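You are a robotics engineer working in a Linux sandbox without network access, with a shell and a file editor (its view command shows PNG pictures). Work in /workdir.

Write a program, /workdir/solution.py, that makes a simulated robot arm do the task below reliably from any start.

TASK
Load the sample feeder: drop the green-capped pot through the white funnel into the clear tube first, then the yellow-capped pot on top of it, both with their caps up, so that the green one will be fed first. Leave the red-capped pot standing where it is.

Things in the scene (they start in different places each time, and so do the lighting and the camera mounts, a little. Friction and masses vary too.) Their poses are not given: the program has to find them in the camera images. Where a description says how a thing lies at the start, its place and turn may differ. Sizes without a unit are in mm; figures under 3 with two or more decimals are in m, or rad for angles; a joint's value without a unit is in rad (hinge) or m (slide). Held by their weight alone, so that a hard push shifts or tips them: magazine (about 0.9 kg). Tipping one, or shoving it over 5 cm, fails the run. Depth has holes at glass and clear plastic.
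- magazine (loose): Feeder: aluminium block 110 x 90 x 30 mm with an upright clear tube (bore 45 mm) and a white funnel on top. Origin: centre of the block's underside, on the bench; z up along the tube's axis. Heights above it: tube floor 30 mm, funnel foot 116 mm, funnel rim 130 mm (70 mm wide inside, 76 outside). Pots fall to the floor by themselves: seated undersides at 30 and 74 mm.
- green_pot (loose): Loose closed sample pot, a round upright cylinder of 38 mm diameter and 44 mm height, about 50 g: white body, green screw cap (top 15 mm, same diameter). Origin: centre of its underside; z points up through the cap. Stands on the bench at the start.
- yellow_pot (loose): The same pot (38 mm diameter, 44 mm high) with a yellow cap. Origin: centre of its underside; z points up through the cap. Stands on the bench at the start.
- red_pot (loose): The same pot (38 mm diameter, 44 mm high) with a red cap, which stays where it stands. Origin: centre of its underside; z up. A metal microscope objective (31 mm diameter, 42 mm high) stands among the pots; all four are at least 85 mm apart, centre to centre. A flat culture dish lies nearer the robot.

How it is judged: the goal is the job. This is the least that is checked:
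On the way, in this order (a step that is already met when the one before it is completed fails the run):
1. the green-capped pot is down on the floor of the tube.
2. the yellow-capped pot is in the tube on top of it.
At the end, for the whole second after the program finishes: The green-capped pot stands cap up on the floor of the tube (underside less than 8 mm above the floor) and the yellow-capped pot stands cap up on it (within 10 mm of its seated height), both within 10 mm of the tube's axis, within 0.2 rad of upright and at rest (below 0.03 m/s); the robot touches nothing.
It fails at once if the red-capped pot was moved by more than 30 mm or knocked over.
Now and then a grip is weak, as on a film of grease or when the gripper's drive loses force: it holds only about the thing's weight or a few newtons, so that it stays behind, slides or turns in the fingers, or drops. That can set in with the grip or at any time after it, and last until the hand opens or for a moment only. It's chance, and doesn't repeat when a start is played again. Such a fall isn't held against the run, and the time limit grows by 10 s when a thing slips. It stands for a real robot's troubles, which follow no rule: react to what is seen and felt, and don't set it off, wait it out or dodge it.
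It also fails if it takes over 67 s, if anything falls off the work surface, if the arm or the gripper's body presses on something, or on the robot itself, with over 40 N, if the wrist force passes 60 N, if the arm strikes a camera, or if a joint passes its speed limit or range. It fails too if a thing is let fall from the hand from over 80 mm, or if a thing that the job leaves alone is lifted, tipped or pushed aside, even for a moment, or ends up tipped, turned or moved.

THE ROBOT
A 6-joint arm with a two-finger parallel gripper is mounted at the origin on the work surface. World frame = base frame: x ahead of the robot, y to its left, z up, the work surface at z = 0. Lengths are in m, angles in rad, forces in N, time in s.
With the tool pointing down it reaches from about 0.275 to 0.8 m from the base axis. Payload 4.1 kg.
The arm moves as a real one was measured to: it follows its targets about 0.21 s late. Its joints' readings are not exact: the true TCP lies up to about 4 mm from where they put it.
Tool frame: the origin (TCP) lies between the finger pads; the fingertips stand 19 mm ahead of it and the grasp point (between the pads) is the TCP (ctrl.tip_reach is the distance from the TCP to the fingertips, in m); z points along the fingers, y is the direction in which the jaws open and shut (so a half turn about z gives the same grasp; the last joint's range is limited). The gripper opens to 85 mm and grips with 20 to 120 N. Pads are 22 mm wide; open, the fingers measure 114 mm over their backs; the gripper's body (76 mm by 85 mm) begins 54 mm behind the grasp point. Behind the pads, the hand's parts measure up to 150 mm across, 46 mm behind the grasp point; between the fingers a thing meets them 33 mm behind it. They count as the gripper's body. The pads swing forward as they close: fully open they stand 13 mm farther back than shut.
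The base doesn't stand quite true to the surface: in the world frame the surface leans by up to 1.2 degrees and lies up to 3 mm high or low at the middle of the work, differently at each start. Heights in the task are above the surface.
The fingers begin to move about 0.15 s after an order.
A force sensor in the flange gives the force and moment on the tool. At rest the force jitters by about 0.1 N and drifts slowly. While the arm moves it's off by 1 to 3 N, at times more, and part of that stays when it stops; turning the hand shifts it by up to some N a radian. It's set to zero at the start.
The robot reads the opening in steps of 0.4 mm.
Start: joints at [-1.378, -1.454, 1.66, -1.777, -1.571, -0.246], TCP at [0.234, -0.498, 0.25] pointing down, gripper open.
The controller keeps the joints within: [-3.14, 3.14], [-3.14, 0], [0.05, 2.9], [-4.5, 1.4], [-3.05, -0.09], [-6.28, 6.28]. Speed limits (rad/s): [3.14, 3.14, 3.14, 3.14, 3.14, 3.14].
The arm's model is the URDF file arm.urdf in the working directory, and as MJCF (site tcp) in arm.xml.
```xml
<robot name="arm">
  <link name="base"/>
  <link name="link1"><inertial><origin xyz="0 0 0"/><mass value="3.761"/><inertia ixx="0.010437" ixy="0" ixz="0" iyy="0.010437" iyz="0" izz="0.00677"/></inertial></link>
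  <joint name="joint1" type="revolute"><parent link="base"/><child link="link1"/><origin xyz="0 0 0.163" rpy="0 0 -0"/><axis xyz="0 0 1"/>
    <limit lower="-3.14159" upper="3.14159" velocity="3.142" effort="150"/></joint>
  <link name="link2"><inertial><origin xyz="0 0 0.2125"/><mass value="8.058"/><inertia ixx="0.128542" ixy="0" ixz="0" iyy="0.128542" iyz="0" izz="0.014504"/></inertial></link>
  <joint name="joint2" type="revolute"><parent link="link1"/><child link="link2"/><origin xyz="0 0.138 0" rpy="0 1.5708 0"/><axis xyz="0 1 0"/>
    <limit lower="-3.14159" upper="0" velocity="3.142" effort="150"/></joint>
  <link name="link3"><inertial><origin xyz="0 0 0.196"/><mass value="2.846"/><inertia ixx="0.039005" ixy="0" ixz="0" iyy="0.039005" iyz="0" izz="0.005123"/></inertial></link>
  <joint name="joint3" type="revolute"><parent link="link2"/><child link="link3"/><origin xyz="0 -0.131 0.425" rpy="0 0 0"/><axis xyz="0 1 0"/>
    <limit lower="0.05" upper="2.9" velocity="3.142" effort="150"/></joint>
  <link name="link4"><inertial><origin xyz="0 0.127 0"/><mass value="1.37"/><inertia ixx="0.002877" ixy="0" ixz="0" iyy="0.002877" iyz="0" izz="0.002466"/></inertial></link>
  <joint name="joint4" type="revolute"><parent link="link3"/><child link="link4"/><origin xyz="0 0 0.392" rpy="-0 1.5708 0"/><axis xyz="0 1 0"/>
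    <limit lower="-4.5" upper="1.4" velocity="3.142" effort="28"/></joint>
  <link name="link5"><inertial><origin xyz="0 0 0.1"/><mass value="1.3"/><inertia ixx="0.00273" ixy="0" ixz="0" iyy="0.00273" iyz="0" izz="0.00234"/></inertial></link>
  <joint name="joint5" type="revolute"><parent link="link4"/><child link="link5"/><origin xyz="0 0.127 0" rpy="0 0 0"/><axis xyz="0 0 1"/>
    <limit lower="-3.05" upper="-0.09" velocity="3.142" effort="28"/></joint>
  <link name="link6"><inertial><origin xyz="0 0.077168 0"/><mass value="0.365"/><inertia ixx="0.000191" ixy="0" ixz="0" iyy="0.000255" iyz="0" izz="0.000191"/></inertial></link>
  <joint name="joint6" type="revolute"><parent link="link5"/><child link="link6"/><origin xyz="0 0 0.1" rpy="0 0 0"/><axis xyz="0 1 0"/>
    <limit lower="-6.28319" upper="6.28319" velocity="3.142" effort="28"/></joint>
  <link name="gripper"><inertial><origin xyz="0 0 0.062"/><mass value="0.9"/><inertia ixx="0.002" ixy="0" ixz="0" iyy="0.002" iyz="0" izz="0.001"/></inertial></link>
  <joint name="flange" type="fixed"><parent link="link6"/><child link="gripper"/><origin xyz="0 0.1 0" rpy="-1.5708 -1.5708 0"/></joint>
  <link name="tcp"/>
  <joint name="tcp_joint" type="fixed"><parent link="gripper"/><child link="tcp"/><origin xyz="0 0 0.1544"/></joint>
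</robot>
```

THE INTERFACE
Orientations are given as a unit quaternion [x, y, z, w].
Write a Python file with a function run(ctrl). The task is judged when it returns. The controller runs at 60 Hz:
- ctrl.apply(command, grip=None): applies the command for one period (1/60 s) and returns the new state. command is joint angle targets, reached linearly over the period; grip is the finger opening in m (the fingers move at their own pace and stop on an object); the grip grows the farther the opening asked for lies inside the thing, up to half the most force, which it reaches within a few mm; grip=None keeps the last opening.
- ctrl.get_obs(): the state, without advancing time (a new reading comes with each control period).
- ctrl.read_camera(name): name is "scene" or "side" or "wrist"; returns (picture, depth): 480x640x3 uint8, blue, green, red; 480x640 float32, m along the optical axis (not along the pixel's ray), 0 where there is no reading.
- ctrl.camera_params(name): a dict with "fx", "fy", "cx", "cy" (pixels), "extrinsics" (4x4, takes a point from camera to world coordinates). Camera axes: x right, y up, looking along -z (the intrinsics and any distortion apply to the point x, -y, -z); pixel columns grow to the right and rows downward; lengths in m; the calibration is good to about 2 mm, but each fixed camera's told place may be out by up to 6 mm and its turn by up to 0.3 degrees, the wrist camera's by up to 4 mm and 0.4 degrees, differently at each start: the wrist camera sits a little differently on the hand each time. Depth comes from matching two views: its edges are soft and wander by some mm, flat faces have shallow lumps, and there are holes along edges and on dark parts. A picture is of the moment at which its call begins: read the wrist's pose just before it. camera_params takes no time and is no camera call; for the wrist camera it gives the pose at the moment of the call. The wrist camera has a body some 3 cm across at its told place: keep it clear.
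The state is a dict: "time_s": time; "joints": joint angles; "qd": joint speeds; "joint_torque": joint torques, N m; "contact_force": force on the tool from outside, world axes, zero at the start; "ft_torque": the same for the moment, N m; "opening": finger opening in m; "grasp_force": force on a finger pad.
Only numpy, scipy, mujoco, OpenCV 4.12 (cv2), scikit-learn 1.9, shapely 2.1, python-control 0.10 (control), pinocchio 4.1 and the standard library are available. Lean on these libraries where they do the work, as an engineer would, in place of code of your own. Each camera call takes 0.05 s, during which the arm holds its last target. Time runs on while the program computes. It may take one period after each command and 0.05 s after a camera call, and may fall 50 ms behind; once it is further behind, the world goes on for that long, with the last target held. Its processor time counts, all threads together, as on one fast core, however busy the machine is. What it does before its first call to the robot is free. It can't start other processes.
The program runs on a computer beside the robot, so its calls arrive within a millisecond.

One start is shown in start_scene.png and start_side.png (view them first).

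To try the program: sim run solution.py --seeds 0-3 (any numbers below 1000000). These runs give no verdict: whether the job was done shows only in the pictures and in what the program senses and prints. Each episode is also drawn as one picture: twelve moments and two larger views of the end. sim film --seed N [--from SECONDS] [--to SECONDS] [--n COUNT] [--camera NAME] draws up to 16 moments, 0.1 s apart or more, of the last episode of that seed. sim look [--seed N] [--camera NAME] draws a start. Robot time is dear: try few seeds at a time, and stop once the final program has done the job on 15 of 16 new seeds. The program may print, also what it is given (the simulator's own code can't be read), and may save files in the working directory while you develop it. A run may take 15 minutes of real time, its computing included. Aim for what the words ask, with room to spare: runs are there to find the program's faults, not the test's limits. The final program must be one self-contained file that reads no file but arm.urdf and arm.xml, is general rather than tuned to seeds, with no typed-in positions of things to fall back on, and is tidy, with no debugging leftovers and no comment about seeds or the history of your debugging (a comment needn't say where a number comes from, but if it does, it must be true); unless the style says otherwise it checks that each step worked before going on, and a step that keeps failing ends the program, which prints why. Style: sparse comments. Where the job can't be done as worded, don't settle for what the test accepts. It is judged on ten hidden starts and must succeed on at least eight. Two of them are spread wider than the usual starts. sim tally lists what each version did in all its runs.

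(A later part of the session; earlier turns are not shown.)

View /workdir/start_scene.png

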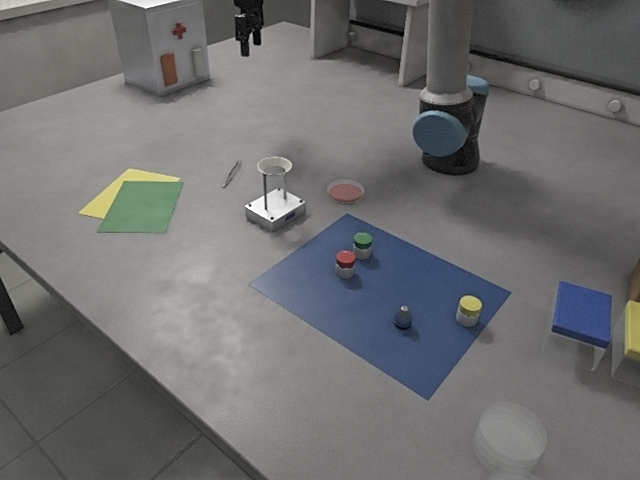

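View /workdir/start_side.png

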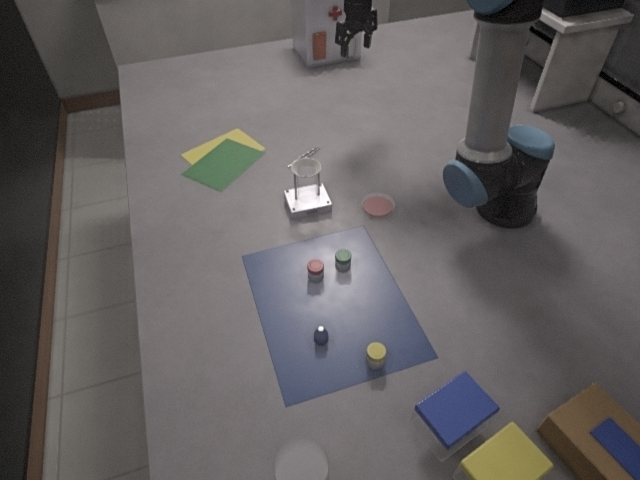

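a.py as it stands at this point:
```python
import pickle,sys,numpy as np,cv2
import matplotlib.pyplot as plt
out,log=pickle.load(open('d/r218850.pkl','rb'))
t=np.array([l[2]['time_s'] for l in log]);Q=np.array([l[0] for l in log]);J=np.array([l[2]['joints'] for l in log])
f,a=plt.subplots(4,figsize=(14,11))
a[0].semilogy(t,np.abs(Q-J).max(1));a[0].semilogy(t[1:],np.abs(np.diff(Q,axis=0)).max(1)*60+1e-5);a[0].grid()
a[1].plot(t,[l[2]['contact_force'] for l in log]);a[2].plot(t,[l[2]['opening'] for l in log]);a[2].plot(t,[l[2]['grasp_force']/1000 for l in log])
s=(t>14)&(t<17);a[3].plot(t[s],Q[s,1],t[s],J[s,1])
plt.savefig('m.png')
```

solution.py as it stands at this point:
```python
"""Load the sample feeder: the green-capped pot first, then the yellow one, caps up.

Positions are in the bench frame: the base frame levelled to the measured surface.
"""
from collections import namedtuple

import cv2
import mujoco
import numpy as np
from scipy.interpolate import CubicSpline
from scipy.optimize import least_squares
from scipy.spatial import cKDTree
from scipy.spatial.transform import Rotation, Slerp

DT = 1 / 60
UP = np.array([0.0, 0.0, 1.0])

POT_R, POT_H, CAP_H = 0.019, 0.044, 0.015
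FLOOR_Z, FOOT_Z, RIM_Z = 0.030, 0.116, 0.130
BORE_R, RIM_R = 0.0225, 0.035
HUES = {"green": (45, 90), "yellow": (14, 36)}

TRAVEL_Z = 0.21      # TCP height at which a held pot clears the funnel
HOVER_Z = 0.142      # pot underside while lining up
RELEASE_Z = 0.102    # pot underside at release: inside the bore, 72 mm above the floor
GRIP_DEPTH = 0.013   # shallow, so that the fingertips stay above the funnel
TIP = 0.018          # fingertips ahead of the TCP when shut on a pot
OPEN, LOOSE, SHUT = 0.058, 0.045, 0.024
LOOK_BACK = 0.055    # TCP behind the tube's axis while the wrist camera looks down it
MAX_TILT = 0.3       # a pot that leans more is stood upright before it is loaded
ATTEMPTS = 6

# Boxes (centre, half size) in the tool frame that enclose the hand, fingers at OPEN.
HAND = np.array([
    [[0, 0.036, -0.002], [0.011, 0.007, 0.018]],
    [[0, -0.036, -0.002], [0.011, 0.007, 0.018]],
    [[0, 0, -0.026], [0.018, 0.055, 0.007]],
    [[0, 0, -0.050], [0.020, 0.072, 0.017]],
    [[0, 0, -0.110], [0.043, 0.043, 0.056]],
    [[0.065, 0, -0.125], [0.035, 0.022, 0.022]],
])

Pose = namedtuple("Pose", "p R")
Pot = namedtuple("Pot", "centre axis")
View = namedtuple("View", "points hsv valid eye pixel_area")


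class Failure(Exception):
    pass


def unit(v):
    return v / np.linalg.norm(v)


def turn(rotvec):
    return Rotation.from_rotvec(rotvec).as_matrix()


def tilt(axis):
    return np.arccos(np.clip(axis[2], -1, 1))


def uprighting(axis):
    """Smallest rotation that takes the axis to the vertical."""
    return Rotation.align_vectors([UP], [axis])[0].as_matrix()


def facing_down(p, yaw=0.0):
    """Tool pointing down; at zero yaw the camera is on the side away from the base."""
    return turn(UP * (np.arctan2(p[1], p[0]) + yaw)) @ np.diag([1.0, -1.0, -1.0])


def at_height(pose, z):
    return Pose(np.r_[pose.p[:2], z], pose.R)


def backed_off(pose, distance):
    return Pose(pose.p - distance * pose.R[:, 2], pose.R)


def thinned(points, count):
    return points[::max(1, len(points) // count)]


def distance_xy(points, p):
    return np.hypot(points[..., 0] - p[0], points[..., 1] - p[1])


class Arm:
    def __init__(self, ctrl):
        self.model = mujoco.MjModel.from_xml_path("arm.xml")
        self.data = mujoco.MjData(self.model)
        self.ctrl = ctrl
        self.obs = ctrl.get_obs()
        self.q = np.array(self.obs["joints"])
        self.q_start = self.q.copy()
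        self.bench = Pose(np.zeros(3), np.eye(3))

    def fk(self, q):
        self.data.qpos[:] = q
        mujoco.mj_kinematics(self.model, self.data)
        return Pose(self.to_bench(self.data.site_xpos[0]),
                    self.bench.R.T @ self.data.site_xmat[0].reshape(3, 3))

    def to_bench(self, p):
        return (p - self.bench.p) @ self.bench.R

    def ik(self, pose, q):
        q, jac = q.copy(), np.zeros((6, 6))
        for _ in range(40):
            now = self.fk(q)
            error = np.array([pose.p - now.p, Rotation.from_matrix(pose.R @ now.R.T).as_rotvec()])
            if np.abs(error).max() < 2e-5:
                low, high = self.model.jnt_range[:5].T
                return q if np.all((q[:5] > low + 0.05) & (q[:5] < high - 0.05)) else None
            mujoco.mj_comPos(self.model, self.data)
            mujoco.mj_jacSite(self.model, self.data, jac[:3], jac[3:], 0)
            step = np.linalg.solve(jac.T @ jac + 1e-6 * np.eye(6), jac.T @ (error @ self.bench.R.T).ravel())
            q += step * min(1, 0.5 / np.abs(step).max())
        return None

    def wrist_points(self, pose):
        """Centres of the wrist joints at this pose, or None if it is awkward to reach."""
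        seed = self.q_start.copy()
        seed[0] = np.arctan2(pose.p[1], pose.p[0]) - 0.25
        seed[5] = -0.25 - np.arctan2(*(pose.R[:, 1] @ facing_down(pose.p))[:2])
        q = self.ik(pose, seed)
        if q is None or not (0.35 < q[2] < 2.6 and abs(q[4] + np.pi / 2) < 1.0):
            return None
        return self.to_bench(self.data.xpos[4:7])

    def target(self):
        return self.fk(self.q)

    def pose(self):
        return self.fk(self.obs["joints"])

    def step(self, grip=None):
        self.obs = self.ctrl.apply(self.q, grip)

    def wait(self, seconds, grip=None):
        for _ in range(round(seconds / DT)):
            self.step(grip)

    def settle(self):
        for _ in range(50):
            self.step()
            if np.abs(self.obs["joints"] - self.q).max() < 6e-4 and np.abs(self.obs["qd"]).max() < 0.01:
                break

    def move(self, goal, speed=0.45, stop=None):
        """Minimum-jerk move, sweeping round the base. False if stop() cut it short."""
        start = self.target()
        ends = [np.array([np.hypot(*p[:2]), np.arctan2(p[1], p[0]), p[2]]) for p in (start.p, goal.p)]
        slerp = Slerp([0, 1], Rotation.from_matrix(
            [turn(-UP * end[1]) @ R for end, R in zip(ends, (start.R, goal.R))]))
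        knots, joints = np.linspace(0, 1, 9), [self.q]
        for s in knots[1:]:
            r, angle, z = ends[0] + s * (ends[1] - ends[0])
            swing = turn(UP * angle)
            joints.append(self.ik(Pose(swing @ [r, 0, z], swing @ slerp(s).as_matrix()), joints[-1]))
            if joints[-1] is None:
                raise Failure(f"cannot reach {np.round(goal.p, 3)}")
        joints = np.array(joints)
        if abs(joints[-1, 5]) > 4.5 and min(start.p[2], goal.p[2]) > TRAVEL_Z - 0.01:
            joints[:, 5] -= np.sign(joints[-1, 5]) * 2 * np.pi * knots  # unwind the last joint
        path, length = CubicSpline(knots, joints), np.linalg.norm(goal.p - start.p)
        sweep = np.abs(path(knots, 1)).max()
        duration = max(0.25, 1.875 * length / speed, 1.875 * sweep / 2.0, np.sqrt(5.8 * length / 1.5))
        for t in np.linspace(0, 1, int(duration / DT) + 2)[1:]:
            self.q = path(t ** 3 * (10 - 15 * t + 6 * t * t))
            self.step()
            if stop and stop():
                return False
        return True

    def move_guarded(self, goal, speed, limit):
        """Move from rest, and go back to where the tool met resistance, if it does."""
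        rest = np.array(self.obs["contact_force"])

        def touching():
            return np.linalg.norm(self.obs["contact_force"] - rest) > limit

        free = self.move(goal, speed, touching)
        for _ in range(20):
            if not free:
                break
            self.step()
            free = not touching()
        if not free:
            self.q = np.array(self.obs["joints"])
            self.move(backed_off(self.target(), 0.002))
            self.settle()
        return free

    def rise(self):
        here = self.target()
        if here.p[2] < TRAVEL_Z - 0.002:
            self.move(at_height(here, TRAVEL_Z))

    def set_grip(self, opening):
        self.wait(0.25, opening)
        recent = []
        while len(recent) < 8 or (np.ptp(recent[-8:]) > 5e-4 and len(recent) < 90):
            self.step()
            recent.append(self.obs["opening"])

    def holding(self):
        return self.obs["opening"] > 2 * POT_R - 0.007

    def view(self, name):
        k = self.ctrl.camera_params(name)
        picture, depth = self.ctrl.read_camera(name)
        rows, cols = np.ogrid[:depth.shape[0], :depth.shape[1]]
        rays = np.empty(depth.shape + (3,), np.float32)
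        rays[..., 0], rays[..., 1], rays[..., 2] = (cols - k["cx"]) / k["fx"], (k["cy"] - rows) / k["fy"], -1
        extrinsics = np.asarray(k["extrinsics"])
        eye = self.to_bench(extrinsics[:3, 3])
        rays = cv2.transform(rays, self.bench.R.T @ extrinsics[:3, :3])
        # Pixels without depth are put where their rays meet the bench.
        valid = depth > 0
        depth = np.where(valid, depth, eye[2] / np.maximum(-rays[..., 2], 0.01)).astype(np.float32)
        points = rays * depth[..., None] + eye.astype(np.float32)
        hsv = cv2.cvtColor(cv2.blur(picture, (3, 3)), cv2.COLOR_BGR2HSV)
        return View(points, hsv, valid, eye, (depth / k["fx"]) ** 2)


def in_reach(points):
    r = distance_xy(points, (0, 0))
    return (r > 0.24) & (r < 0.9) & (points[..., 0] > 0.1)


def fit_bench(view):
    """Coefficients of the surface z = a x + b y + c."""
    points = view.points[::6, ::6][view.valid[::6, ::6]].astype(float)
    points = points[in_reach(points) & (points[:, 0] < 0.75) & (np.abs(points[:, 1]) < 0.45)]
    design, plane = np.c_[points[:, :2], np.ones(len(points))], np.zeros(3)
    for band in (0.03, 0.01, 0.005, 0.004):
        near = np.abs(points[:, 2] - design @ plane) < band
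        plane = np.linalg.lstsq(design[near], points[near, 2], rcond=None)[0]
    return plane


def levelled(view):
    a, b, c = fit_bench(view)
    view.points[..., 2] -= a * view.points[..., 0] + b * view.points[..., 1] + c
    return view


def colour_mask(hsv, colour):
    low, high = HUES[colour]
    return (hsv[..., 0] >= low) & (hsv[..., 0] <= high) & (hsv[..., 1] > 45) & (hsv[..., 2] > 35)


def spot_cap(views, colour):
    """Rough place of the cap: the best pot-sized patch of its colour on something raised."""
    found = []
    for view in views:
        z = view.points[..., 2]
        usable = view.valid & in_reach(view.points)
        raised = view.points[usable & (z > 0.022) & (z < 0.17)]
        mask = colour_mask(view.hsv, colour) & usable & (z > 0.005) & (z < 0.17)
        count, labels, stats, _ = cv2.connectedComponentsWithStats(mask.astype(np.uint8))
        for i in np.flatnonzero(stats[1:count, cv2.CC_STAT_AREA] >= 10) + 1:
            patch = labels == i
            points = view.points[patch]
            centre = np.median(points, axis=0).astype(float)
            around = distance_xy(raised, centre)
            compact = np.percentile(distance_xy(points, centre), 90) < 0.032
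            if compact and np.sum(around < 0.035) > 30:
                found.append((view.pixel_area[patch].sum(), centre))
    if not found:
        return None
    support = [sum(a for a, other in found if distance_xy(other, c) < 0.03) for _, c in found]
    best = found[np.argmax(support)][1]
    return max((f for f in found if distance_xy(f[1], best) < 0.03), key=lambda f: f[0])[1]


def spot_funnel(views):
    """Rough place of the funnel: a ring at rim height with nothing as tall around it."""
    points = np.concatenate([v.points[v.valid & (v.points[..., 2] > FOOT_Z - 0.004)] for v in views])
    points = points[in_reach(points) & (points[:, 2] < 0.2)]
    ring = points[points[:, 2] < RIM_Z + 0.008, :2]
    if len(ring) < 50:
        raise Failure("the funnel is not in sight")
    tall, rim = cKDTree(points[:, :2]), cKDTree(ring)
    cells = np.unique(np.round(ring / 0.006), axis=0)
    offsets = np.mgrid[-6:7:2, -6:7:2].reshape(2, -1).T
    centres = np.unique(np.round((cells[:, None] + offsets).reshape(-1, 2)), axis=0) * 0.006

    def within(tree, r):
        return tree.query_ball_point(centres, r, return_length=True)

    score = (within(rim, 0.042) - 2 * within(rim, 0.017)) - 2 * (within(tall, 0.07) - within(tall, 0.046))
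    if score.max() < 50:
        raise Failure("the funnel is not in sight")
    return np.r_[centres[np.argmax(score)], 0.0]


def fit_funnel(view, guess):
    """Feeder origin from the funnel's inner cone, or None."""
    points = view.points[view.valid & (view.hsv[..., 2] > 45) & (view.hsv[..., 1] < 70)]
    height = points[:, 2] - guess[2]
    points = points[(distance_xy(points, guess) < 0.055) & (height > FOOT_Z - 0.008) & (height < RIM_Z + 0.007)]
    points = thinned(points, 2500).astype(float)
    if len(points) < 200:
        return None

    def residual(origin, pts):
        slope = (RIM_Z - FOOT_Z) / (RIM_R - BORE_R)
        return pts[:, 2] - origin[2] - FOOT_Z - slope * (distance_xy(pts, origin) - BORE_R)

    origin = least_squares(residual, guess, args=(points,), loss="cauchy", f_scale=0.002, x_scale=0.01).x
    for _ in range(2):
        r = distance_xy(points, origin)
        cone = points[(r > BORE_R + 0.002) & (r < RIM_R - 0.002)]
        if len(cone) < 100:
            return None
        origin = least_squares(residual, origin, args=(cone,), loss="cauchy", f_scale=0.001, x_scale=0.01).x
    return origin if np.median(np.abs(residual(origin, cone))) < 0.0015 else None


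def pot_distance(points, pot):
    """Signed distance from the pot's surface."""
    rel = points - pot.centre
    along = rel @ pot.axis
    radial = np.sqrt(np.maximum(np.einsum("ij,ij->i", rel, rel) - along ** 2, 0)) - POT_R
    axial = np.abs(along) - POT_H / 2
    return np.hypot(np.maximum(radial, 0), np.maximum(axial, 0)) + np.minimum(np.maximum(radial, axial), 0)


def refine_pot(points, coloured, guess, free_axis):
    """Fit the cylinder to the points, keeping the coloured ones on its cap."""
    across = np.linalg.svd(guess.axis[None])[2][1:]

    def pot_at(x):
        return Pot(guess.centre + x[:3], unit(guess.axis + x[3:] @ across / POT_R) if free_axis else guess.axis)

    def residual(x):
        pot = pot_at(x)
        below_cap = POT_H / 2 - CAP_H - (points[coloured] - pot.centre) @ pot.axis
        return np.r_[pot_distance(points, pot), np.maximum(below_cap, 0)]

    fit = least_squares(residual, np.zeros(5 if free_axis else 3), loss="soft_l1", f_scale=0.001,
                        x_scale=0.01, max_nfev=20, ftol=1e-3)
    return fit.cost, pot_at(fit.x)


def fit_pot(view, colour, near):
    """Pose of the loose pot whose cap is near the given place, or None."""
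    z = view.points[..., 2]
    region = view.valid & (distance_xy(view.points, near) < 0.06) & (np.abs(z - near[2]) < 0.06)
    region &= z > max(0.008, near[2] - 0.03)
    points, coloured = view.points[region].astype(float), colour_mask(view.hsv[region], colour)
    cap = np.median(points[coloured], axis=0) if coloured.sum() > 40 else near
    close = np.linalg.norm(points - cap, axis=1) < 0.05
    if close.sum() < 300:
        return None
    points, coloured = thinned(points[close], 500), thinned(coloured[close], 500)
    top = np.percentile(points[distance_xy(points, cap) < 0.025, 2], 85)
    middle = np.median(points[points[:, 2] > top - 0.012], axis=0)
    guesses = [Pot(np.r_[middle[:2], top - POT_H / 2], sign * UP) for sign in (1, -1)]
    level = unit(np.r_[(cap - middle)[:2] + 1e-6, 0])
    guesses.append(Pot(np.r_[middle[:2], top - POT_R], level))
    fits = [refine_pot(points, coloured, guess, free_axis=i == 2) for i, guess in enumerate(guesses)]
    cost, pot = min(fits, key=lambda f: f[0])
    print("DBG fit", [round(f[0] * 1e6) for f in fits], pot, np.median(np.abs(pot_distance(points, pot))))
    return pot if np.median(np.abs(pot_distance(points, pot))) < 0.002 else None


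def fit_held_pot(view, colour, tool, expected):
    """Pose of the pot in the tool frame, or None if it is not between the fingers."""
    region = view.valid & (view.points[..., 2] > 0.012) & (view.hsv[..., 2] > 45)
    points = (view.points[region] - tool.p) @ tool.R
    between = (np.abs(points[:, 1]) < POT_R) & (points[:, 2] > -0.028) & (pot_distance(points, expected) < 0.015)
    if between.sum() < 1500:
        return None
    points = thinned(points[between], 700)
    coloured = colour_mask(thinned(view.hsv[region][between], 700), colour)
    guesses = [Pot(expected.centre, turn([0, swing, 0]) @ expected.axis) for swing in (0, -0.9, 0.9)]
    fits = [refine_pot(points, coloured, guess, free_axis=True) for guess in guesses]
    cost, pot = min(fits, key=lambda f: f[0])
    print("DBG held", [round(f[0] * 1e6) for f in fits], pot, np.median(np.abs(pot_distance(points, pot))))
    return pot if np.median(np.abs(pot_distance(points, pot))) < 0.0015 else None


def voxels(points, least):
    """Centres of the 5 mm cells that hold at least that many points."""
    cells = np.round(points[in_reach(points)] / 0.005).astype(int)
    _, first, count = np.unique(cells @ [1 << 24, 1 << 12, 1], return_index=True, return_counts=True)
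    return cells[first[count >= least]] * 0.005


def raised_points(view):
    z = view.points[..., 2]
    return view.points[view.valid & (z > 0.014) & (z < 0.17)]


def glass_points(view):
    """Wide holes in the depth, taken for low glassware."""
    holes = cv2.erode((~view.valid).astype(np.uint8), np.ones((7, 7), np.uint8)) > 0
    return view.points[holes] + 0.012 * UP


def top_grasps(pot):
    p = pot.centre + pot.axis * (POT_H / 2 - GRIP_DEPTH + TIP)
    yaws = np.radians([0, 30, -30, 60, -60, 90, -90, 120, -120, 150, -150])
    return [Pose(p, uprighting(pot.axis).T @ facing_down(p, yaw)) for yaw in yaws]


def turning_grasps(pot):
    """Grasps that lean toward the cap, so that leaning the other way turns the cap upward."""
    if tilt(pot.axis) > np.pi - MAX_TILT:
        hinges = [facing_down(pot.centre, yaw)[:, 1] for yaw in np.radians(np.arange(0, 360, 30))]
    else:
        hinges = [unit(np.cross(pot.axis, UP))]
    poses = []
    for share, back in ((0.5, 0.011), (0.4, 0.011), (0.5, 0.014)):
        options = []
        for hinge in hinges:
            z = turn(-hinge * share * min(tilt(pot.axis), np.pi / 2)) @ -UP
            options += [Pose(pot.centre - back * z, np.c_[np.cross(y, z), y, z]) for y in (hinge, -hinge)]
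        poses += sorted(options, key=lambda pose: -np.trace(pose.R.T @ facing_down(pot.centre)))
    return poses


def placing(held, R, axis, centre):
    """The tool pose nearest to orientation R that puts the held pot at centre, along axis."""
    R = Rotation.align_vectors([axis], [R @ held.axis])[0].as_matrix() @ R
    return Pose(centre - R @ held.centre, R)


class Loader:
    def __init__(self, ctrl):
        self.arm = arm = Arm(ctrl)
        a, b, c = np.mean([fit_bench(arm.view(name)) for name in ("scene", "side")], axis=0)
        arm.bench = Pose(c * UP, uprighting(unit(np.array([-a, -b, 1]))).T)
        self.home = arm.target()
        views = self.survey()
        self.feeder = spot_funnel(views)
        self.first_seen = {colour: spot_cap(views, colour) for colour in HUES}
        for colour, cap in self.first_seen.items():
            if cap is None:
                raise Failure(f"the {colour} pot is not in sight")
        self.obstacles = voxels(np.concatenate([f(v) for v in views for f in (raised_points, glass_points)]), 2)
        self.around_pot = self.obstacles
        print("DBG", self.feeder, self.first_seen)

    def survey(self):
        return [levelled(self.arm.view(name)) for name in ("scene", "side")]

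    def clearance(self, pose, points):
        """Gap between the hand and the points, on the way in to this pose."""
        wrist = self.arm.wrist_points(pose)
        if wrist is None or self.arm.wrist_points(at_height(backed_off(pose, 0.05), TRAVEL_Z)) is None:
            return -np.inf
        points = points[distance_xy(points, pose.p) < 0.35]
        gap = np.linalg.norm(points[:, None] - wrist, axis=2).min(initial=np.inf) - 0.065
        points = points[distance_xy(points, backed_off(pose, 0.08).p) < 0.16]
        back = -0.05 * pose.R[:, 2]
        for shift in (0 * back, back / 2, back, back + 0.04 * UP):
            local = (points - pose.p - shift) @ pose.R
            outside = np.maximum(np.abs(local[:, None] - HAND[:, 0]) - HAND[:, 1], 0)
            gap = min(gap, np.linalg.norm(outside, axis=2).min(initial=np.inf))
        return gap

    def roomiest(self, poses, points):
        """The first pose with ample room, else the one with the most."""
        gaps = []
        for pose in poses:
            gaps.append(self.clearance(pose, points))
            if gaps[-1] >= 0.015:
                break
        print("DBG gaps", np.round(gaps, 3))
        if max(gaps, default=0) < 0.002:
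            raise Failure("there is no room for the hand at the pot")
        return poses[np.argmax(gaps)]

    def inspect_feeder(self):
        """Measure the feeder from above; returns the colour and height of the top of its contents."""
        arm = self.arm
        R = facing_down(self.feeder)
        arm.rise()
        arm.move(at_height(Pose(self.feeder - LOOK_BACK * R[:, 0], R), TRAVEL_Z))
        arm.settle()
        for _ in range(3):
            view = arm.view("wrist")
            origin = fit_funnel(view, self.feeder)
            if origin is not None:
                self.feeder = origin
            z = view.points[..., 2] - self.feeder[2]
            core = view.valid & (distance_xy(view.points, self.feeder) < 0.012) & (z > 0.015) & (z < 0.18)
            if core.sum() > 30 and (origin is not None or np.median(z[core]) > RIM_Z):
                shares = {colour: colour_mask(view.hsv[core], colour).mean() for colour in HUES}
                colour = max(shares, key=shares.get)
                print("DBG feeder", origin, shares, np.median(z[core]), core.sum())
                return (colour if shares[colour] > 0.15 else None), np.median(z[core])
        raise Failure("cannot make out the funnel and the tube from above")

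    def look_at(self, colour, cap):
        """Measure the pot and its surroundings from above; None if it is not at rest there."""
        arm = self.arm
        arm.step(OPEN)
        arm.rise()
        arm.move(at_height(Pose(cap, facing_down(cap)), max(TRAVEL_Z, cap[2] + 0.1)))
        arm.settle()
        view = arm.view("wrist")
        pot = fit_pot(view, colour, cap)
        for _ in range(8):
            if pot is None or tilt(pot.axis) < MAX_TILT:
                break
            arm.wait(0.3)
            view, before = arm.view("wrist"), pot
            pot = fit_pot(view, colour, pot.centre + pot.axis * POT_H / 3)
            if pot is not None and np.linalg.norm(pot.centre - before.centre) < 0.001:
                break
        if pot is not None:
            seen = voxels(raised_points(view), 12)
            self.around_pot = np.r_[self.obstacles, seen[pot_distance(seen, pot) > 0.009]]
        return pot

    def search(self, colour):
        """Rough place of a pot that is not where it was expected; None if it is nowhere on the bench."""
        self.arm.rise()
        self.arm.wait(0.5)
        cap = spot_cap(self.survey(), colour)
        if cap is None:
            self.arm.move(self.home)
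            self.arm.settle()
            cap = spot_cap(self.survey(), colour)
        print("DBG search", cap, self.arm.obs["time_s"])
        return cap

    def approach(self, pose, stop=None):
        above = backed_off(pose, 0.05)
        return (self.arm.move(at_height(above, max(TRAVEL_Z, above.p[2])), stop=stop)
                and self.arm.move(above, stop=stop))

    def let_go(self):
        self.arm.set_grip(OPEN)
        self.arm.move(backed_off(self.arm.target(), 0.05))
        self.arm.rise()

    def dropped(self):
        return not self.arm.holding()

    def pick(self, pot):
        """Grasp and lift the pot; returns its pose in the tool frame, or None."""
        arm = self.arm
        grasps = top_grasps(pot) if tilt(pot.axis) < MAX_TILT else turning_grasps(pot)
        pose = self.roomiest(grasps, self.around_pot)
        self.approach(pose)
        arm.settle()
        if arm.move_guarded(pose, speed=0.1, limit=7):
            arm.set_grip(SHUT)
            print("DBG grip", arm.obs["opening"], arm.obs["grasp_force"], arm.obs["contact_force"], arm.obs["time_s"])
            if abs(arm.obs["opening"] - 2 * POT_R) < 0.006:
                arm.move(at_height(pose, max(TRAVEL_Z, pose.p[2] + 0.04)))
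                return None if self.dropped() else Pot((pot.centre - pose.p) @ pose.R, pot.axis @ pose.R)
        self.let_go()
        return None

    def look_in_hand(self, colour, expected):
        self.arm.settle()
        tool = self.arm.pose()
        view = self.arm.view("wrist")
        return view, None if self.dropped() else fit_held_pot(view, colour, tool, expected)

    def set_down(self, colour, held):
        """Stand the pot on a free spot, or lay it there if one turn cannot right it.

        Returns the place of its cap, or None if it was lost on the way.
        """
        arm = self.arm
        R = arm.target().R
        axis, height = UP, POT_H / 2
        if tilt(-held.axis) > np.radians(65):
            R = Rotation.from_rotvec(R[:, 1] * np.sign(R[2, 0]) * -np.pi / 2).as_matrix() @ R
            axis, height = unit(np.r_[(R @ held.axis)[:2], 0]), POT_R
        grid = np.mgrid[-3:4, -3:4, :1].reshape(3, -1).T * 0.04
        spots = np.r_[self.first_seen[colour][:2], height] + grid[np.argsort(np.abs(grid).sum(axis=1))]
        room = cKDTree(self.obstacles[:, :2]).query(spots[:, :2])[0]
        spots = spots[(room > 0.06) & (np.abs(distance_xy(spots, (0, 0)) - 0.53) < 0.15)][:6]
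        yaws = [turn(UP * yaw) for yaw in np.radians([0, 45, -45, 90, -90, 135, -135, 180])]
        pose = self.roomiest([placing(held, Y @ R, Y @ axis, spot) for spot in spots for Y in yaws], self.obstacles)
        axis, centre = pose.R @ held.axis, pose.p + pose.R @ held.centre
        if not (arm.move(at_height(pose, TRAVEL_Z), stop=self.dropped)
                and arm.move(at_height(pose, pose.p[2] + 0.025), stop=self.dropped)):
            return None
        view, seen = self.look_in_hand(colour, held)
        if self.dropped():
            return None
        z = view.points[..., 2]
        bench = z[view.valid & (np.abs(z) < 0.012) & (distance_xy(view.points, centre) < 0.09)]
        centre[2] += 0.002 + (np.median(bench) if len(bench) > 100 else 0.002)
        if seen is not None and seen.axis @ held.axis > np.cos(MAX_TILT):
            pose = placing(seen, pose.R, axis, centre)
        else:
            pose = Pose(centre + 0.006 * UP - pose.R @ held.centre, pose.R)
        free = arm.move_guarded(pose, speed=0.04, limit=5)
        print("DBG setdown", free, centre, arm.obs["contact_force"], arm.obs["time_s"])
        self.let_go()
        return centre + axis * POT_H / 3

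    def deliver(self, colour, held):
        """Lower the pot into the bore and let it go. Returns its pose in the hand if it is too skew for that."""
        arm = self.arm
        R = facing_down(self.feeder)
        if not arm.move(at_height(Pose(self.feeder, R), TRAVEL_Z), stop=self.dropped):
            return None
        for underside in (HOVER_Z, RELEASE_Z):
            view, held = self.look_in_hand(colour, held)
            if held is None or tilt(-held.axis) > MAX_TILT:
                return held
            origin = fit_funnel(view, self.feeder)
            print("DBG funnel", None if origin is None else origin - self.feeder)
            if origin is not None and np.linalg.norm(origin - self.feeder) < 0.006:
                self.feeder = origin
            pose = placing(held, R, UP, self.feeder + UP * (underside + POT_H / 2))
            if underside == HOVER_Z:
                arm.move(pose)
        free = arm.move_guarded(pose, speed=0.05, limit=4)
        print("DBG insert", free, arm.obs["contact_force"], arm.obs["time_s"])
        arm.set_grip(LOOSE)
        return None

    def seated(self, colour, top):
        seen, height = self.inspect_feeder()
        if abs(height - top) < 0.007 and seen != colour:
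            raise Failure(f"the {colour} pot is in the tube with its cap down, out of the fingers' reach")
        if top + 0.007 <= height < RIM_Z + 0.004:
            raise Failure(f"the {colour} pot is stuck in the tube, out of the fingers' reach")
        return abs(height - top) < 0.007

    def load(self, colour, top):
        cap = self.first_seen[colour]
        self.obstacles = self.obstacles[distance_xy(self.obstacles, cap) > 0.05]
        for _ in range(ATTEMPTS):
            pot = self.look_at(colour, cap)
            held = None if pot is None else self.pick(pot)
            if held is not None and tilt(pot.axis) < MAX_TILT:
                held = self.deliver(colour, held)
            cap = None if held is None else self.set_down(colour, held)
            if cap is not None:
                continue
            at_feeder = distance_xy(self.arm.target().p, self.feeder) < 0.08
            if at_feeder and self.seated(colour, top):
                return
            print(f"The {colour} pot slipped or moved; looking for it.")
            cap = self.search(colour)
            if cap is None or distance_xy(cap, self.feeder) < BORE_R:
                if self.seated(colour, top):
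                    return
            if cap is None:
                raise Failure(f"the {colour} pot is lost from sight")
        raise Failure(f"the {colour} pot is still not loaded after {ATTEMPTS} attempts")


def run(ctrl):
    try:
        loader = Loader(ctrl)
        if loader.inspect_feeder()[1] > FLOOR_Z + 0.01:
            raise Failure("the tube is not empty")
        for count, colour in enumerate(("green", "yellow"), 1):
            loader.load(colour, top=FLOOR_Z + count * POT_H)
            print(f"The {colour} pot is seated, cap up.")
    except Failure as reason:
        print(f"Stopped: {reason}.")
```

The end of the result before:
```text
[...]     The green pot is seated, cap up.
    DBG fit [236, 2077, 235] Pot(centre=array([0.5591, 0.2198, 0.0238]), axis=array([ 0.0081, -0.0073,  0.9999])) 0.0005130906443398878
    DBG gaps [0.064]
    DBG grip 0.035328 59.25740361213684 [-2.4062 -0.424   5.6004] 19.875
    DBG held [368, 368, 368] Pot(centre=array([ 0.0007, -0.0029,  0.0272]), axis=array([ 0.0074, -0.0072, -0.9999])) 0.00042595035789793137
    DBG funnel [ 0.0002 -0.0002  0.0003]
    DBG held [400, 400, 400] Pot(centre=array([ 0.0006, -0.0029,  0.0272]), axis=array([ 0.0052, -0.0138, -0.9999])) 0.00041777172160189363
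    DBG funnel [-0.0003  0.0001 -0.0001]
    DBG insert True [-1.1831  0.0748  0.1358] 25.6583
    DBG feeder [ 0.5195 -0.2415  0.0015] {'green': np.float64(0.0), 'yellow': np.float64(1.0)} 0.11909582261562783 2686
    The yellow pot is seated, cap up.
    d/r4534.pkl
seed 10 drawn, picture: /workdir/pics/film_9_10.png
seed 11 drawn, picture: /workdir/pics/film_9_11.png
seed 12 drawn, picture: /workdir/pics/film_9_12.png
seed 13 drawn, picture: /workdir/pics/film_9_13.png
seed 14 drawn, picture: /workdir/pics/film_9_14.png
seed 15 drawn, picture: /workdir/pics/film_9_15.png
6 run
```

```bash
cd /workdir; cat > mkdrop.sh <<'E'
# usage: mkdrop.sh delay
python - $1 <<'P'
import sys
r=open('rec.txt').read().replace("            o = ctrl.apply(q, g);","""            if g is not None: s.g = g
            ob = ctrl.get_obs()
            if s.t0 is None and ob['grasp_force'] > 30: s.t0 = ob['time_s']
            g = 0.043 if s.t0 and 0 < ob['time_s'] - s.t0 - %s < 0.25 else s.g
            o = ctrl.apply(q, g);"""%sys.argv[1]).replace("out = []; log = []","out = []; log = []; t0 = None; g = None")
open('drop.py','w').write(open('solution.py').read()+r)
P
E
bash mkdrop.sh 1.6; sim run drop.py --seeds 13-15 | grep -v "DBG funnel"
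```

```text
seed 13: ran (13.69 s, 0.06 s of it while the program computed)
  peaks (forces smoothed over 0.04 s; joint_speed as a share of its limit): {'wrist_N': 7.15, 'joint_speed': 0.27}
  printed:
    DBG [ 0.552 -0.27   0.   ] {'green': array([0.4963, 0.2642, 0.0412]), 'yellow': array([0.1607, 0.5708, 0.0695])}
    DBG feeder [ 0.5556 -0.2731 -0.0014] {'green': np.float64(0.0), 'yellow': np.float64(0.0)} 0.03074615075438534 1376
    DBG fit [302, 1971, 301] Pot(centre=array([0.4987, 0.258 , 0.0215]), axis=array([-0.0007, -0.0077,  1.    ])) 0.0005154272720013127
    DBG gaps [0.046]
    DBG grip 0.035328 59.24802482128143 [ 1.6672 -1.949   5.7933] 7.9167
    The green pot slipped or moved; looking for it.
    DBG search [0.5779 0.2008 0.0278] 10.4
    DBG fit [2433, 3738, 1598] Pot(centre=array([0.5756, 0.1776, 0.0178]), axis=array([ 0.3322,  0.9432, -0.0017])) 0.0006078981957338588
    DBG fit [2395, 6268, 1593] Pot(centre=array([0.5755, 0.1775, 0.0178]), axis=array([ 0.3361,  0.9417, -0.0131])) 0.0006715722907775709
    DBG gaps [0. 0. 0. 0. 0. 0.]
    Stopped: there is no room for the hand at the pot.
    d/r94370.pkl
seed 14: ran (36.13 s)
  peaks (forces smoothed over 0.04 s; joint_speed as a share of its limit): {'wrist_N': 6.25, 'joint_speed': 0.27}
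  printed:
    DBG [ 0.558 -0.168  0.   ] {'green': array([0.5901, 0.101 , 0.0434]), 'yellow': array([0.5187, 0.1683, 0.0431])}
    DBG feeder [ 0.5558 -0.1672  0.0013] {'green': np.float64(0.0), 'yellow': np.float64(0.0)} 0.030530739334585447 1371
    DBG fit [307, 2143, 303] Pot(centre=array([0.5837, 0.097 , 0.0234]), axis=array([-0.0271, -0.0032,  0.9996])) 0.0006239366425772955
    DBG gaps [0.036]
    DBG grip 0.035712 59.42213952541351 [0.1183 0.2368 4.4407] 7.2667
    DBG feeder [ 0.5558 -0.1674  0.0014] {'green': np.float64(0.0), 'yellow': np.float64(0.0)} 0.03041329958497225 1373
    The green pot slipped or moved; looking for it.
    DBG search [0.6081 0.0055 0.039 ] 11.2
    DBG fit [337, 2786, 336] Pot(centre=array([0.6015, 0.006 , 0.0236]), axis=array([-0.0106, -0.0051,  0.9999])) 0.000455789321256915
    DBG gaps [0.054]
    DBG grip 0.035712 59.44232404232025 [0.1733 0.0053 4.4528] 15.8667
    DBG held [259, 259, 259] Pot(centre=array([-0.0004,  0.0008,  0.0268]), axis=array([ 0.0147,  0.002 , -0.9999])) 0.00037905778619698807
    DBG held [409, 409, 409] Pot(centre=array([-0.0006,  0.0006,  0.0268]), axis=array([ 0.0075,  0.0102, -0.9999])) 0.00040319806437325544
    DBG insert True [0.1889 0.2471 0.0208] 20.7
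    DBG feeder [ 0.5558 -0.1673  0.0012] {'green': np.float64(1.0), 'yellow': np.float64(0.0)} 0.07507800701895931 1867
    The green pot is seated, cap up.
    DBG fit [216, 1896, 216] Pot(centre=array([0.513 , 0.1651, 0.0236]), axis=array([-0.0102,  0.0077,  0.9999])) 0.0005144458458634787
    DBG gaps [0.034]
    DBG grip 0.035712 59.250996708869934 [0.1488 0.1593 4.9682] 27.5833
    DBG held [417, 417, 417] Pot(centre=array([-0.0004,  0.0004,  0.0268]), axis=array([ 0.02  ,  0.0126, -0.9997])) 0.0003796444215587308
    DBG held [476, 476, 476] Pot(centre=array([-0.0005,  0.0005,  0.0268]), axis=array([ 0.0115,  0.0081, -0.9999])) 0.000384444584829325
    DBG insert True [ 0.5144  0.0475 -0.6826] 32.95
    DBG feeder [ 0.5558 -0.1673  0.0013] {'green': np.float64(0.0), 'yellow': np.float64(1.0)} 0.1191334607480485 2669
    The yellow pot is seated, cap up.
    d/r89147.pkl
seed 15: ran (16.1 s)
  peaks (forces smoothed over 0.04 s; joint_speed as a share of its limit): {'wrist_N': 7.18, 'joint_speed': 0.27}
  printed:
    DBG [ 0.516 -0.24   0.   ] {'green': array([0.545 , 0.0863, 0.0397]), 'yellow': array([0.5601, 0.2278, 0.0424])}
    DBG feeder [ 0.5195 -0.2413  0.0016] {'green': np.float64(0.0), 'yellow': np.float64(0.0)} 0.030642293223356952 1405
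    DBG fit [307, 2648, 307] Pot(centre=array([0.5439, 0.0797, 0.0241]), axis=array([-0.0028,  0.0053,  1.    ])) 0.0005678703155743287
    DBG gaps [0.064]
    DBG grip 0.035328 59.19164478778839 [-2.1653 -0.3935  6.2865] 7.1667
    DBG feeder [ 0.5195 -0.2414  0.0015] {'green': np.float64(0.0), 'yellow': np.float64(0.0)} 0.030740826829435422 1371
    The green pot slipped or moved; looking for it.
    DBG search None 12.7167
    DBG feeder [ 0.5195 -0.2412  0.0015] {'green': np.float64(0.0), 'yellow': np.float64(0.0)} 0.030654136261330386 1376
    Stopped: the green pot is lost from sight.
    d/r4534.pkl
seed 13 drawn, picture: /workdir/pics/film_12_13.png
seed 14 drawn, picture: /workdir/pics/film_12_14.png
seed 15 drawn, picture: /workdir/pics/film_12_15.png
3 run
```

```bash
cd /workdir; python - <<'E'
import pickle,numpy as np,cv2
a=pickle.load(open('d/r94370.pkl','rb'))[0]; b=pickle.load(open('d/r4534.pkl','rb'))[0]
print([o[0] for o in a],[o[0] for o in b])
cv2.imwrite('m.png',np.vstack([np.hstack([a[2][3],a[3][3]]),np.hstack([a[-1][3],a[-4][3]]),np.hstack([b[-3][3],b[-2][3]])]))
E
sim film --seed 15 --from 8.6 --to 12 --n 16
```

View /workdir/m.png

```text
['scene', 'side', 'scene', 'side', 'wrist', 'wrist', 'scene', 'side', 'wrist', 'wrist'] ['scene', 'side', 'scene', 'side', 'wrist', 'wrist', 'wrist', 'scene', 'side', 'scene', 'side', 'wrist']
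picture: /workdir/pics/part_0_15.png
```

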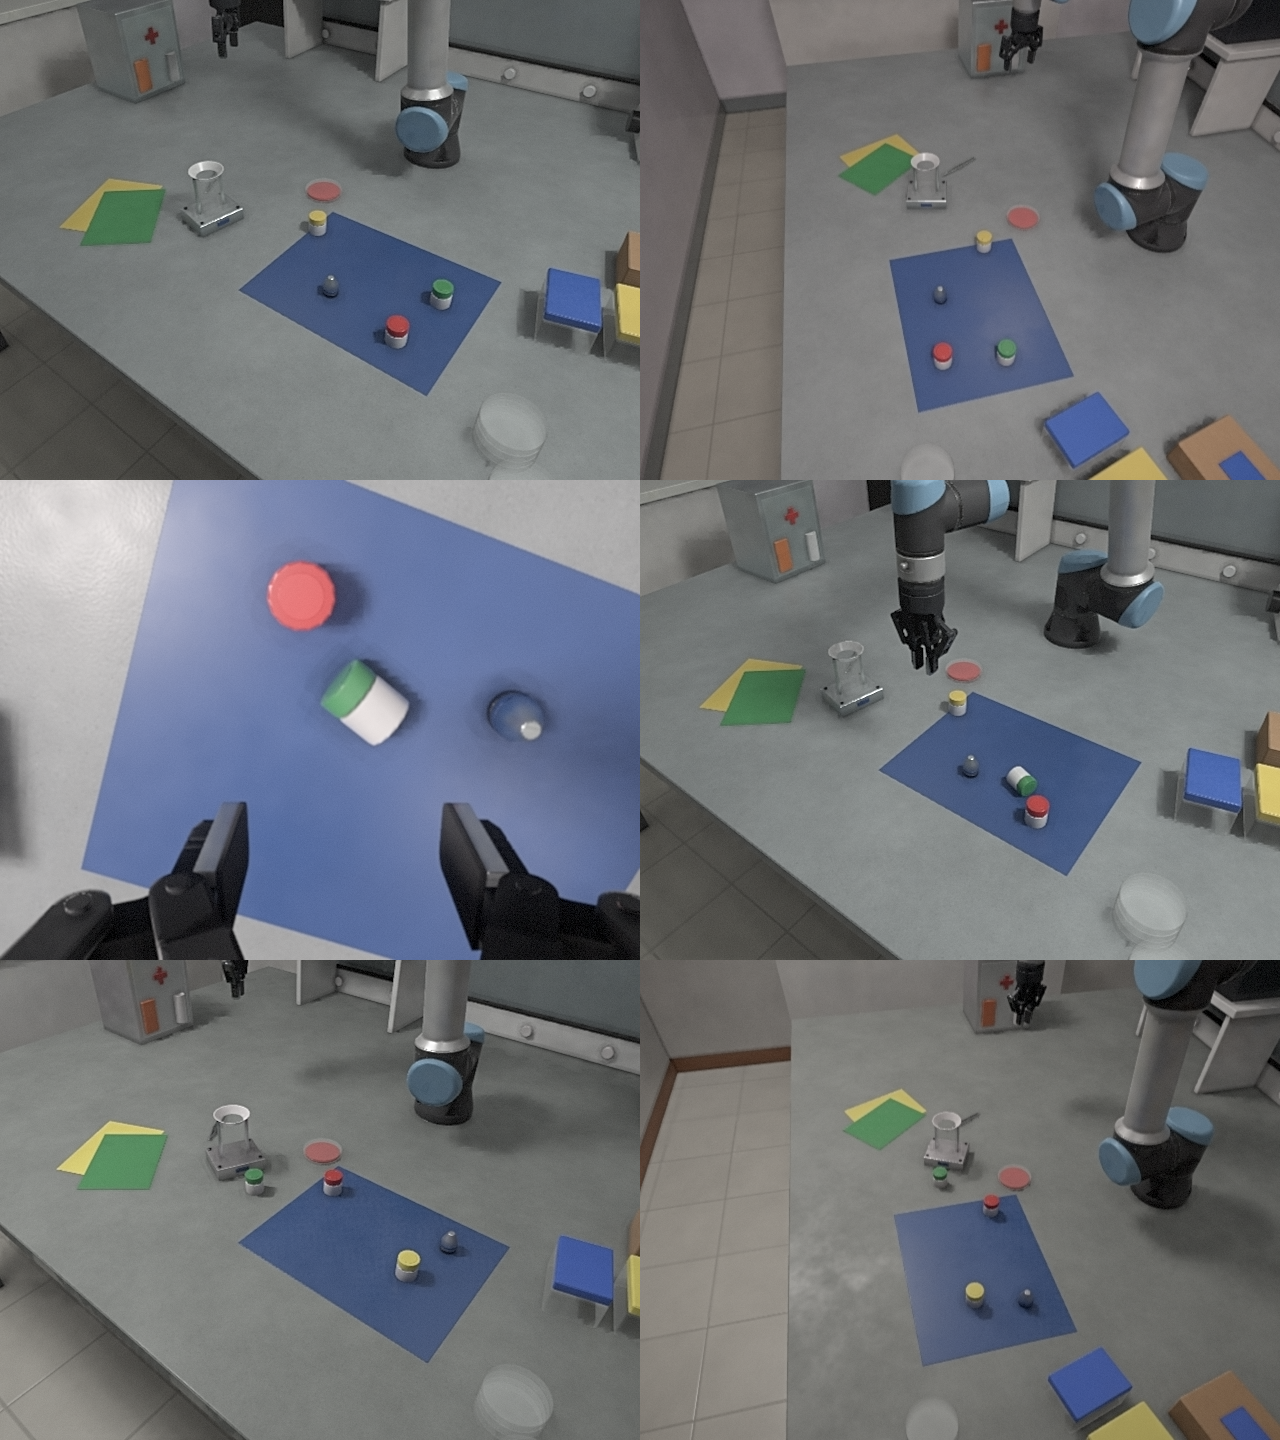

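```bash
cd /workdir; cat > off.py <<'E'
import pickle,numpy as np,cv2,glob
import solution as S
np.set_printoptions(precision=4,suppress=True,linewidth=200)
class Fake:
    def __init__(s,f): s.out,s.log=pickle.load(open(f,'rb')); s.i=0
    def get_obs(s): return s.out[s.i][1]
    def camera_params(s,n): return s.out[s.i][2]
    def read_camera(s,n): s.i+=1; return s.out[s.i-1][3:]
def load(f):
    c=Fake(f); L=S.Loader(c)
    def view(i):
        c.i=i%len(c.out); L.arm.obs=c.get_obs(); v=L.arm.view('x'); return v if c.out[i][0]=='wrist' else S.levelled(v)
    return c,L,view
E
cat > a.py <<'E'
from off import *
for f in sorted(glob.glob('d/r*')):
  c,L,view=load(f)
  for i in [2,3]+([-3,-2] if '4534' in f else []):
    v=view(i)
    for col in S.HUES:
        z=v.points[...,2];us=v.valid&S.in_reach(v.points); raised=v.points[us&(z>.022)&(z<.17)]
        m=S.colour_mask(v.hsv,col)&us&(z>.005)&(z<.17)
        n,lab,st,_=cv2.connectedComponentsWithStats(m.astype('u1'))
        for k in range(1,n):
            if st[k,4]<10: continue
            p=v.points[lab==k];ce=np.median(p,0); a=np.sum(S.distance_xy(raised,ce)<.035)
            if a>5: print(f,i,col,ce,st[k,4],int(v.pixel_area[lab==k].sum()*1e6),np.median(v.hsv[lab==k],0),round(np.percentile(S.distance_xy(p,ce),90),3),a)
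E
python a.py
```

```text
DBG [ 0.696 -0.18   0.   ] {'green': array([0.5294, 0.1765, 0.0426]), 'yellow': array([0.5549, 0.0816, 0.0419])}
d/r26673.pkl 2 green [0.5352 0.1746 0.0424] 240 797 [ 73.  84. 125.] 0.019 358
d/r26673.pkl 2 yellow [0.5549 0.0816 0.0419] 213 761 [ 29.  87. 182.] 0.023 330
d/r26673.pkl 2 yellow [0.3986 0.5327 0.0721] 773 2084 [ 28.  88. 130.] 0.158 397
d/r26673.pkl 3 green [0.5294 0.1765 0.0426] 192 918 [ 75.  77. 127.] 0.023 263
d/r26673.pkl 3 yellow [0.5476 0.0843 0.0431] 138 735 [ 27.   74.5 175. ] 0.017 248
d/r26673.pkl 3 yellow [0.1988 0.5218 0.0694] 83 261 [ 14.  90. 156.] 0.013 860
d/r26673.pkl 3 yellow [0.1805 0.5157 0.0727] 10 31 [ 14.   90.  155.5] 0.004 654
d/r26673.pkl 3 yellow [0.1732 0.5212 0.0729] 15 47 [ 14.  88. 156.] 0.007 679
d/r26673.pkl 3 yellow [0.2221 0.5172 0.0646] 13 41 [ 14.  84. 152.] 0.011 697
d/r26673.pkl 3 yellow [0.2197 0.524  0.0703] 16 49 [ 14.  90. 155.] 0.007 853
d/r26673.pkl 3 yellow [0.1738 0.5431 0.071 ] 107 328 [ 14.  90. 155.] 0.018 960
d/r26673.pkl 3 yellow [0.2426 0.5262 0.0705] 13 39 [ 14.  87. 154.] 0.007 903
d/r26673.pkl 3 yellow [0.2677 0.5578 0.0631] 1411 4194 [ 14. 100.  78.] 0.043 1403
d/r26673.pkl 3 yellow [0.1624 0.5596 0.0723] 10 30 [ 14.   88.  153.5] 0.004 840
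d/r26673.pkl 3 yellow [0.3735 0.5508 0.0754] 1897 5272 [ 26. 101. 196.] 0.064 1122
d/r26673.pkl 3 yellow [0.1566 0.5992 0.0703] 22 62 [ 14.  86. 152.] 0.006 807
d/r26673.pkl 3 yellow [0.4319 0.5297 0.015 ] 10 30 [ 26.  74. 100.] 0.009 781
d/r26673.pkl 3 yellow [0.1539 0.6209 0.0695] 28 76 [ 14.  91. 148.] 0.006 484
DBG [ 0.516 -0.24   0.   ] {'green': array([0.545 , 0.0863, 0.0397]), 'yellow': array([0.5601, 0.2278, 0.0424])}
d/r4534.pkl 2 green [0.551  0.0809 0.0398] 257 890 [ 70.  95. 124.] 0.024 327
d/r4534.pkl 2 yellow [0.3741 0.5255 0.0675] 1151 3253 [ 26.  99. 146.] 0.167 320
d/r4534.pkl 2 yellow [0.5659 0.2216 0.0409] 346 1018 [ 27. 104. 189.] 0.024 453
d/r4534.pkl 3 green [0.545  0.0863 0.0397] 201 1042 [ 70.  80. 121.] 0.026 234
d/r4534.pkl 3 yellow [0.5601 0.2278 0.0424] 250 1066 [ 26.  95. 175.] 0.021 310
d/r4534.pkl 3 yellow [0.2351 0.5499 0.0685] 3743 10677 [ 14.  98. 116.] 0.083 1390
d/r4534.pkl 3 yellow [0.375  0.5491 0.0742] 1883 5000 [ 26. 116. 160.] 0.062 1137
d/r4534.pkl -3 green [ 0.5566 -0.1469  0.0377] 240 1032 [ 65.   84.  117.5] 0.048 250
d/r4534.pkl -3 yellow [0.3775 0.5255 0.0686] 1134 3184 [ 26. 100. 149.] 0.171 368
d/r4534.pkl -3 yellow [0.5649 0.2215 0.0406] 347 1027 [ 27. 104. 188.] 0.03 423
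d/r4534.pkl -2 green [ 0.5546 -0.1395  0.0387] 151 1025 [ 63.  72. 118.] 0.047 177
d/r4534.pkl -2 yellow [0.56   0.2284 0.043 ] 252 1072 [ 26.  95. 175.] 0.02 323
d/r4534.pkl -2 yellow [0.235  0.5499 0.0681] 3777 10810 [ 14.  98. 116.] 0.086 1394
d/r4534.pkl -2 yellow [0.3741 0.5485 0.0747] 1925 5124 [ 26. 116. 160.] 0.063 1166
DBG [ 0.426 -0.132  0.   ] {'green': array([ 0.5279, -0.0411,  0.0401]), 'yellow': array([ 0.6555, -0.0325,  0.0407])}
d/r65980.pkl 2 green [ 0.531  -0.0452  0.0385] 228 973 [ 67.  82. 122.] 0.034 259
d/r65980.pkl 2 yellow [ 0.6555 -0.0325  0.0407] 287 1045 [ 27.  99. 178.] 0.03 341
d/r65980.pkl 2 yellow [0.3995 0.5283 0.0702] 975 2680 [ 26. 106. 154.] 0.162 426
d/r65980.pkl 3 green [ 0.5279 -0.0411  0.0401] 131 800 [ 65.  62. 127.] 0.021 180
d/r65980.pkl 3 yellow [ 0.6503 -0.0296  0.0395] 158 921 [ 24.   61.5 184.5] 0.022 197
d/r65980.pkl 3 yellow [0.1566 0.4938 0.0493] 19 63 [ 14.  71. 112.] 0.022 215
d/r65980.pkl 3 yellow [0.1738 0.491  0.0266] 14 47 [ 14.  61. 112.] 0.02 295
d/r65980.pkl 3 yellow [0.1697 0.5355 0.0695] 160 489 [ 14.  97. 109.] 0.049 855
d/r65980.pkl 3 yellow [0.2013 0.5054 0.0586] 15 48 [ 14.  87. 113.] 0.029 652
d/r65980.pkl 3 yellow [0.2248 0.529  0.0689] 306 914 [ 14.  99. 113.] 0.031 1092
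d/r65980.pkl 3 yellow [0.1603 0.5763 0.0693] 205 578 [ 14.  98. 108.] 0.024 926
d/r65980.pkl 3 yellow [0.2683 0.5762 0.0507] 1422 4004 [ 14. 107.  63.] 0.047 1485
d/r65980.pkl 3 yellow [0.3818 0.5579 0.0755] 3246 8566 [ 25. 120. 147.] 0.067 1507
d/r65980.pkl 3 yellow [0.2635 0.5424 0.069 ] 10 28 [ 14. 100. 112.] 0.003 1401
d/r65980.pkl 3 yellow [0.2528 0.5606 0.0715] 87 240 [ 14.  99. 112.] 0.011 1763
d/r65980.pkl 3 yellow [0.1518 0.5986 0.0699] 12 32 [ 14.   98.  104.5] 0.004 690
d/r65980.pkl 3 yellow [0.1586 0.6075 0.0703] 36 95 [ 14. 100. 103.] 0.008 785
DBG [ 0.48 -0.3   0.  ] {'green': array([0.4384, 0.09  , 0.0425]), 'yellow': array([0.5464, 0.1753, 0.0415])}
d/r84640.pkl 2 green [0.4455 0.0951 0.0372] 88 356 [77.  83.5 47. ] 0.024 244
d/r84640.pkl 2 yellow [0.3782 0.5307 0.0734] 2192 6096 [ 27. 110. 146.] 0.156 700
d/r84640.pkl 2 yellow [0.5439 0.1741 0.042 ] 271 892 [ 26.  73. 160.] 0.02 375
d/r84640.pkl 3 green [0.4384 0.09   0.0425] 186 1006 [ 70.5  66.  108. ] 0.023 241
d/r84640.pkl 3 yellow [0.5464 0.1753 0.0415] 197 919 [ 26.  86. 144.] 0.019 277
d/r84640.pkl 3 yellow [0.2716 0.5669 0.0424] 1391 4194 [ 15. 107.  78.] 0.046 1408
d/r84640.pkl 3 yellow [0.3857 0.5556 0.076 ] 3298 9046 [ 26. 106. 169.] 0.067 1471
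d/r84640.pkl 3 yellow [0.1441 0.5999 0.0645] 36 107 [ 14.   84.  140.5] 0.039 555
d/r84640.pkl 3 yellow [0.133  0.6113 0.0532] 13 38 [ 14.  78. 137.] 0.021 304
d/r84640.pkl 3 yellow [0.2551 0.5901 0.0703] 17 47 [ 14.  98. 143.] 0.005 1719
d/r84640.pkl 3 yellow [0.1591 0.6292 0.0714] 14 38 [ 14.   97.5 140. ] 0.006 731
d/r84640.pkl 3 yellow [0.2543 0.6282 0.0718] 10 25 [ 14.  96. 140.] 0.004 925
DBG [ 0.558 -0.168  0.   ] {'green': array([0.5901, 0.101 , 0.0434]), 'yellow': array([0.5187, 0.1683, 0.0431])}
d/r89147.pkl 2 green [0.5916 0.1072 0.0426] 305 1013 [ 70.  86. 131.] 0.021 415
d/r89147.pkl 2 yellow [0.3801 0.5257 0.0663] 947 2731 [ 22. 104. 141.] 0.166 312
d/r89147.pkl 2 yellow [0.5208 0.1722 0.0393] 258 883 [ 22.   99.5 171. ] 0.025 313
d/r89147.pkl 3 green [0.5901 0.101  0.0434] 229 1107 [ 68.  87. 129.] 0.021 265
d/r89147.pkl 3 yellow [0.5187 0.1683 0.0431] 237 1071 [ 21. 106. 169.] 0.021 281
d/r89147.pkl 3 yellow [0.2241 0.5381 0.0695] 1916 5251 [ 14.  99. 118.] 0.065 1410
d/r89147.pkl 3 yellow [0.3662 0.5307 0.0752] 1071 2809 [ 21. 128. 158.] 0.047 793
d/r89147.pkl 3 yellow [0.2774 0.5466 0.0238] 47 134 [14. 98. 90.] 0.009 1114
d/r89147.pkl 3 yellow [0.2743 0.5588 0.0443] 16 43 [14. 99. 95.] 0.005 1032
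DBG [ 0.552 -0.27   0.   ] {'green': array([0.4963, 0.2642, 0.0412]), 'yellow': array([0.1607, 0.5708, 0.0695])}
d/r94370.pkl 2 green [0.4971 0.264  0.0399] 319 1068 [ 71.  97. 129.] 0.036 391
d/r94370.pkl 2 yellow [ 0.4539 -0.0478  0.0361] 183 866 [ 25. 104. 165.] 0.038 194
d/r94370.pkl 2 yellow [0.3536 0.5328 0.0712] 2441 7469 [ 24. 100. 157.] 0.154 442
d/r94370.pkl 3 green [0.4963 0.2642 0.0412] 279 1141 [ 67.  80. 134.] 0.022 307
d/r94370.pkl 3 yellow [ 0.4543 -0.048   0.0379] 177 1104 [ 22.  98. 168.] 0.04 183
d/r94370.pkl 3 yellow [0.2435 0.5363 0.0691] 1728 4910 [ 14.  94. 152.] 0.066 1489
d/r94370.pkl 3 yellow [0.1607 0.5708 0.0695] 246 674 [ 14.  94. 149.] 0.023 1009
d/r94370.pkl 3 yellow [0.3726 0.5402 0.076 ] 1367 3588 [ 23. 122. 191.] 0.049 982
d/r94370.pkl 3 yellow [0.1562 0.6031 0.0701] 69 178 [ 14.  95. 144.] 0.01 563
```

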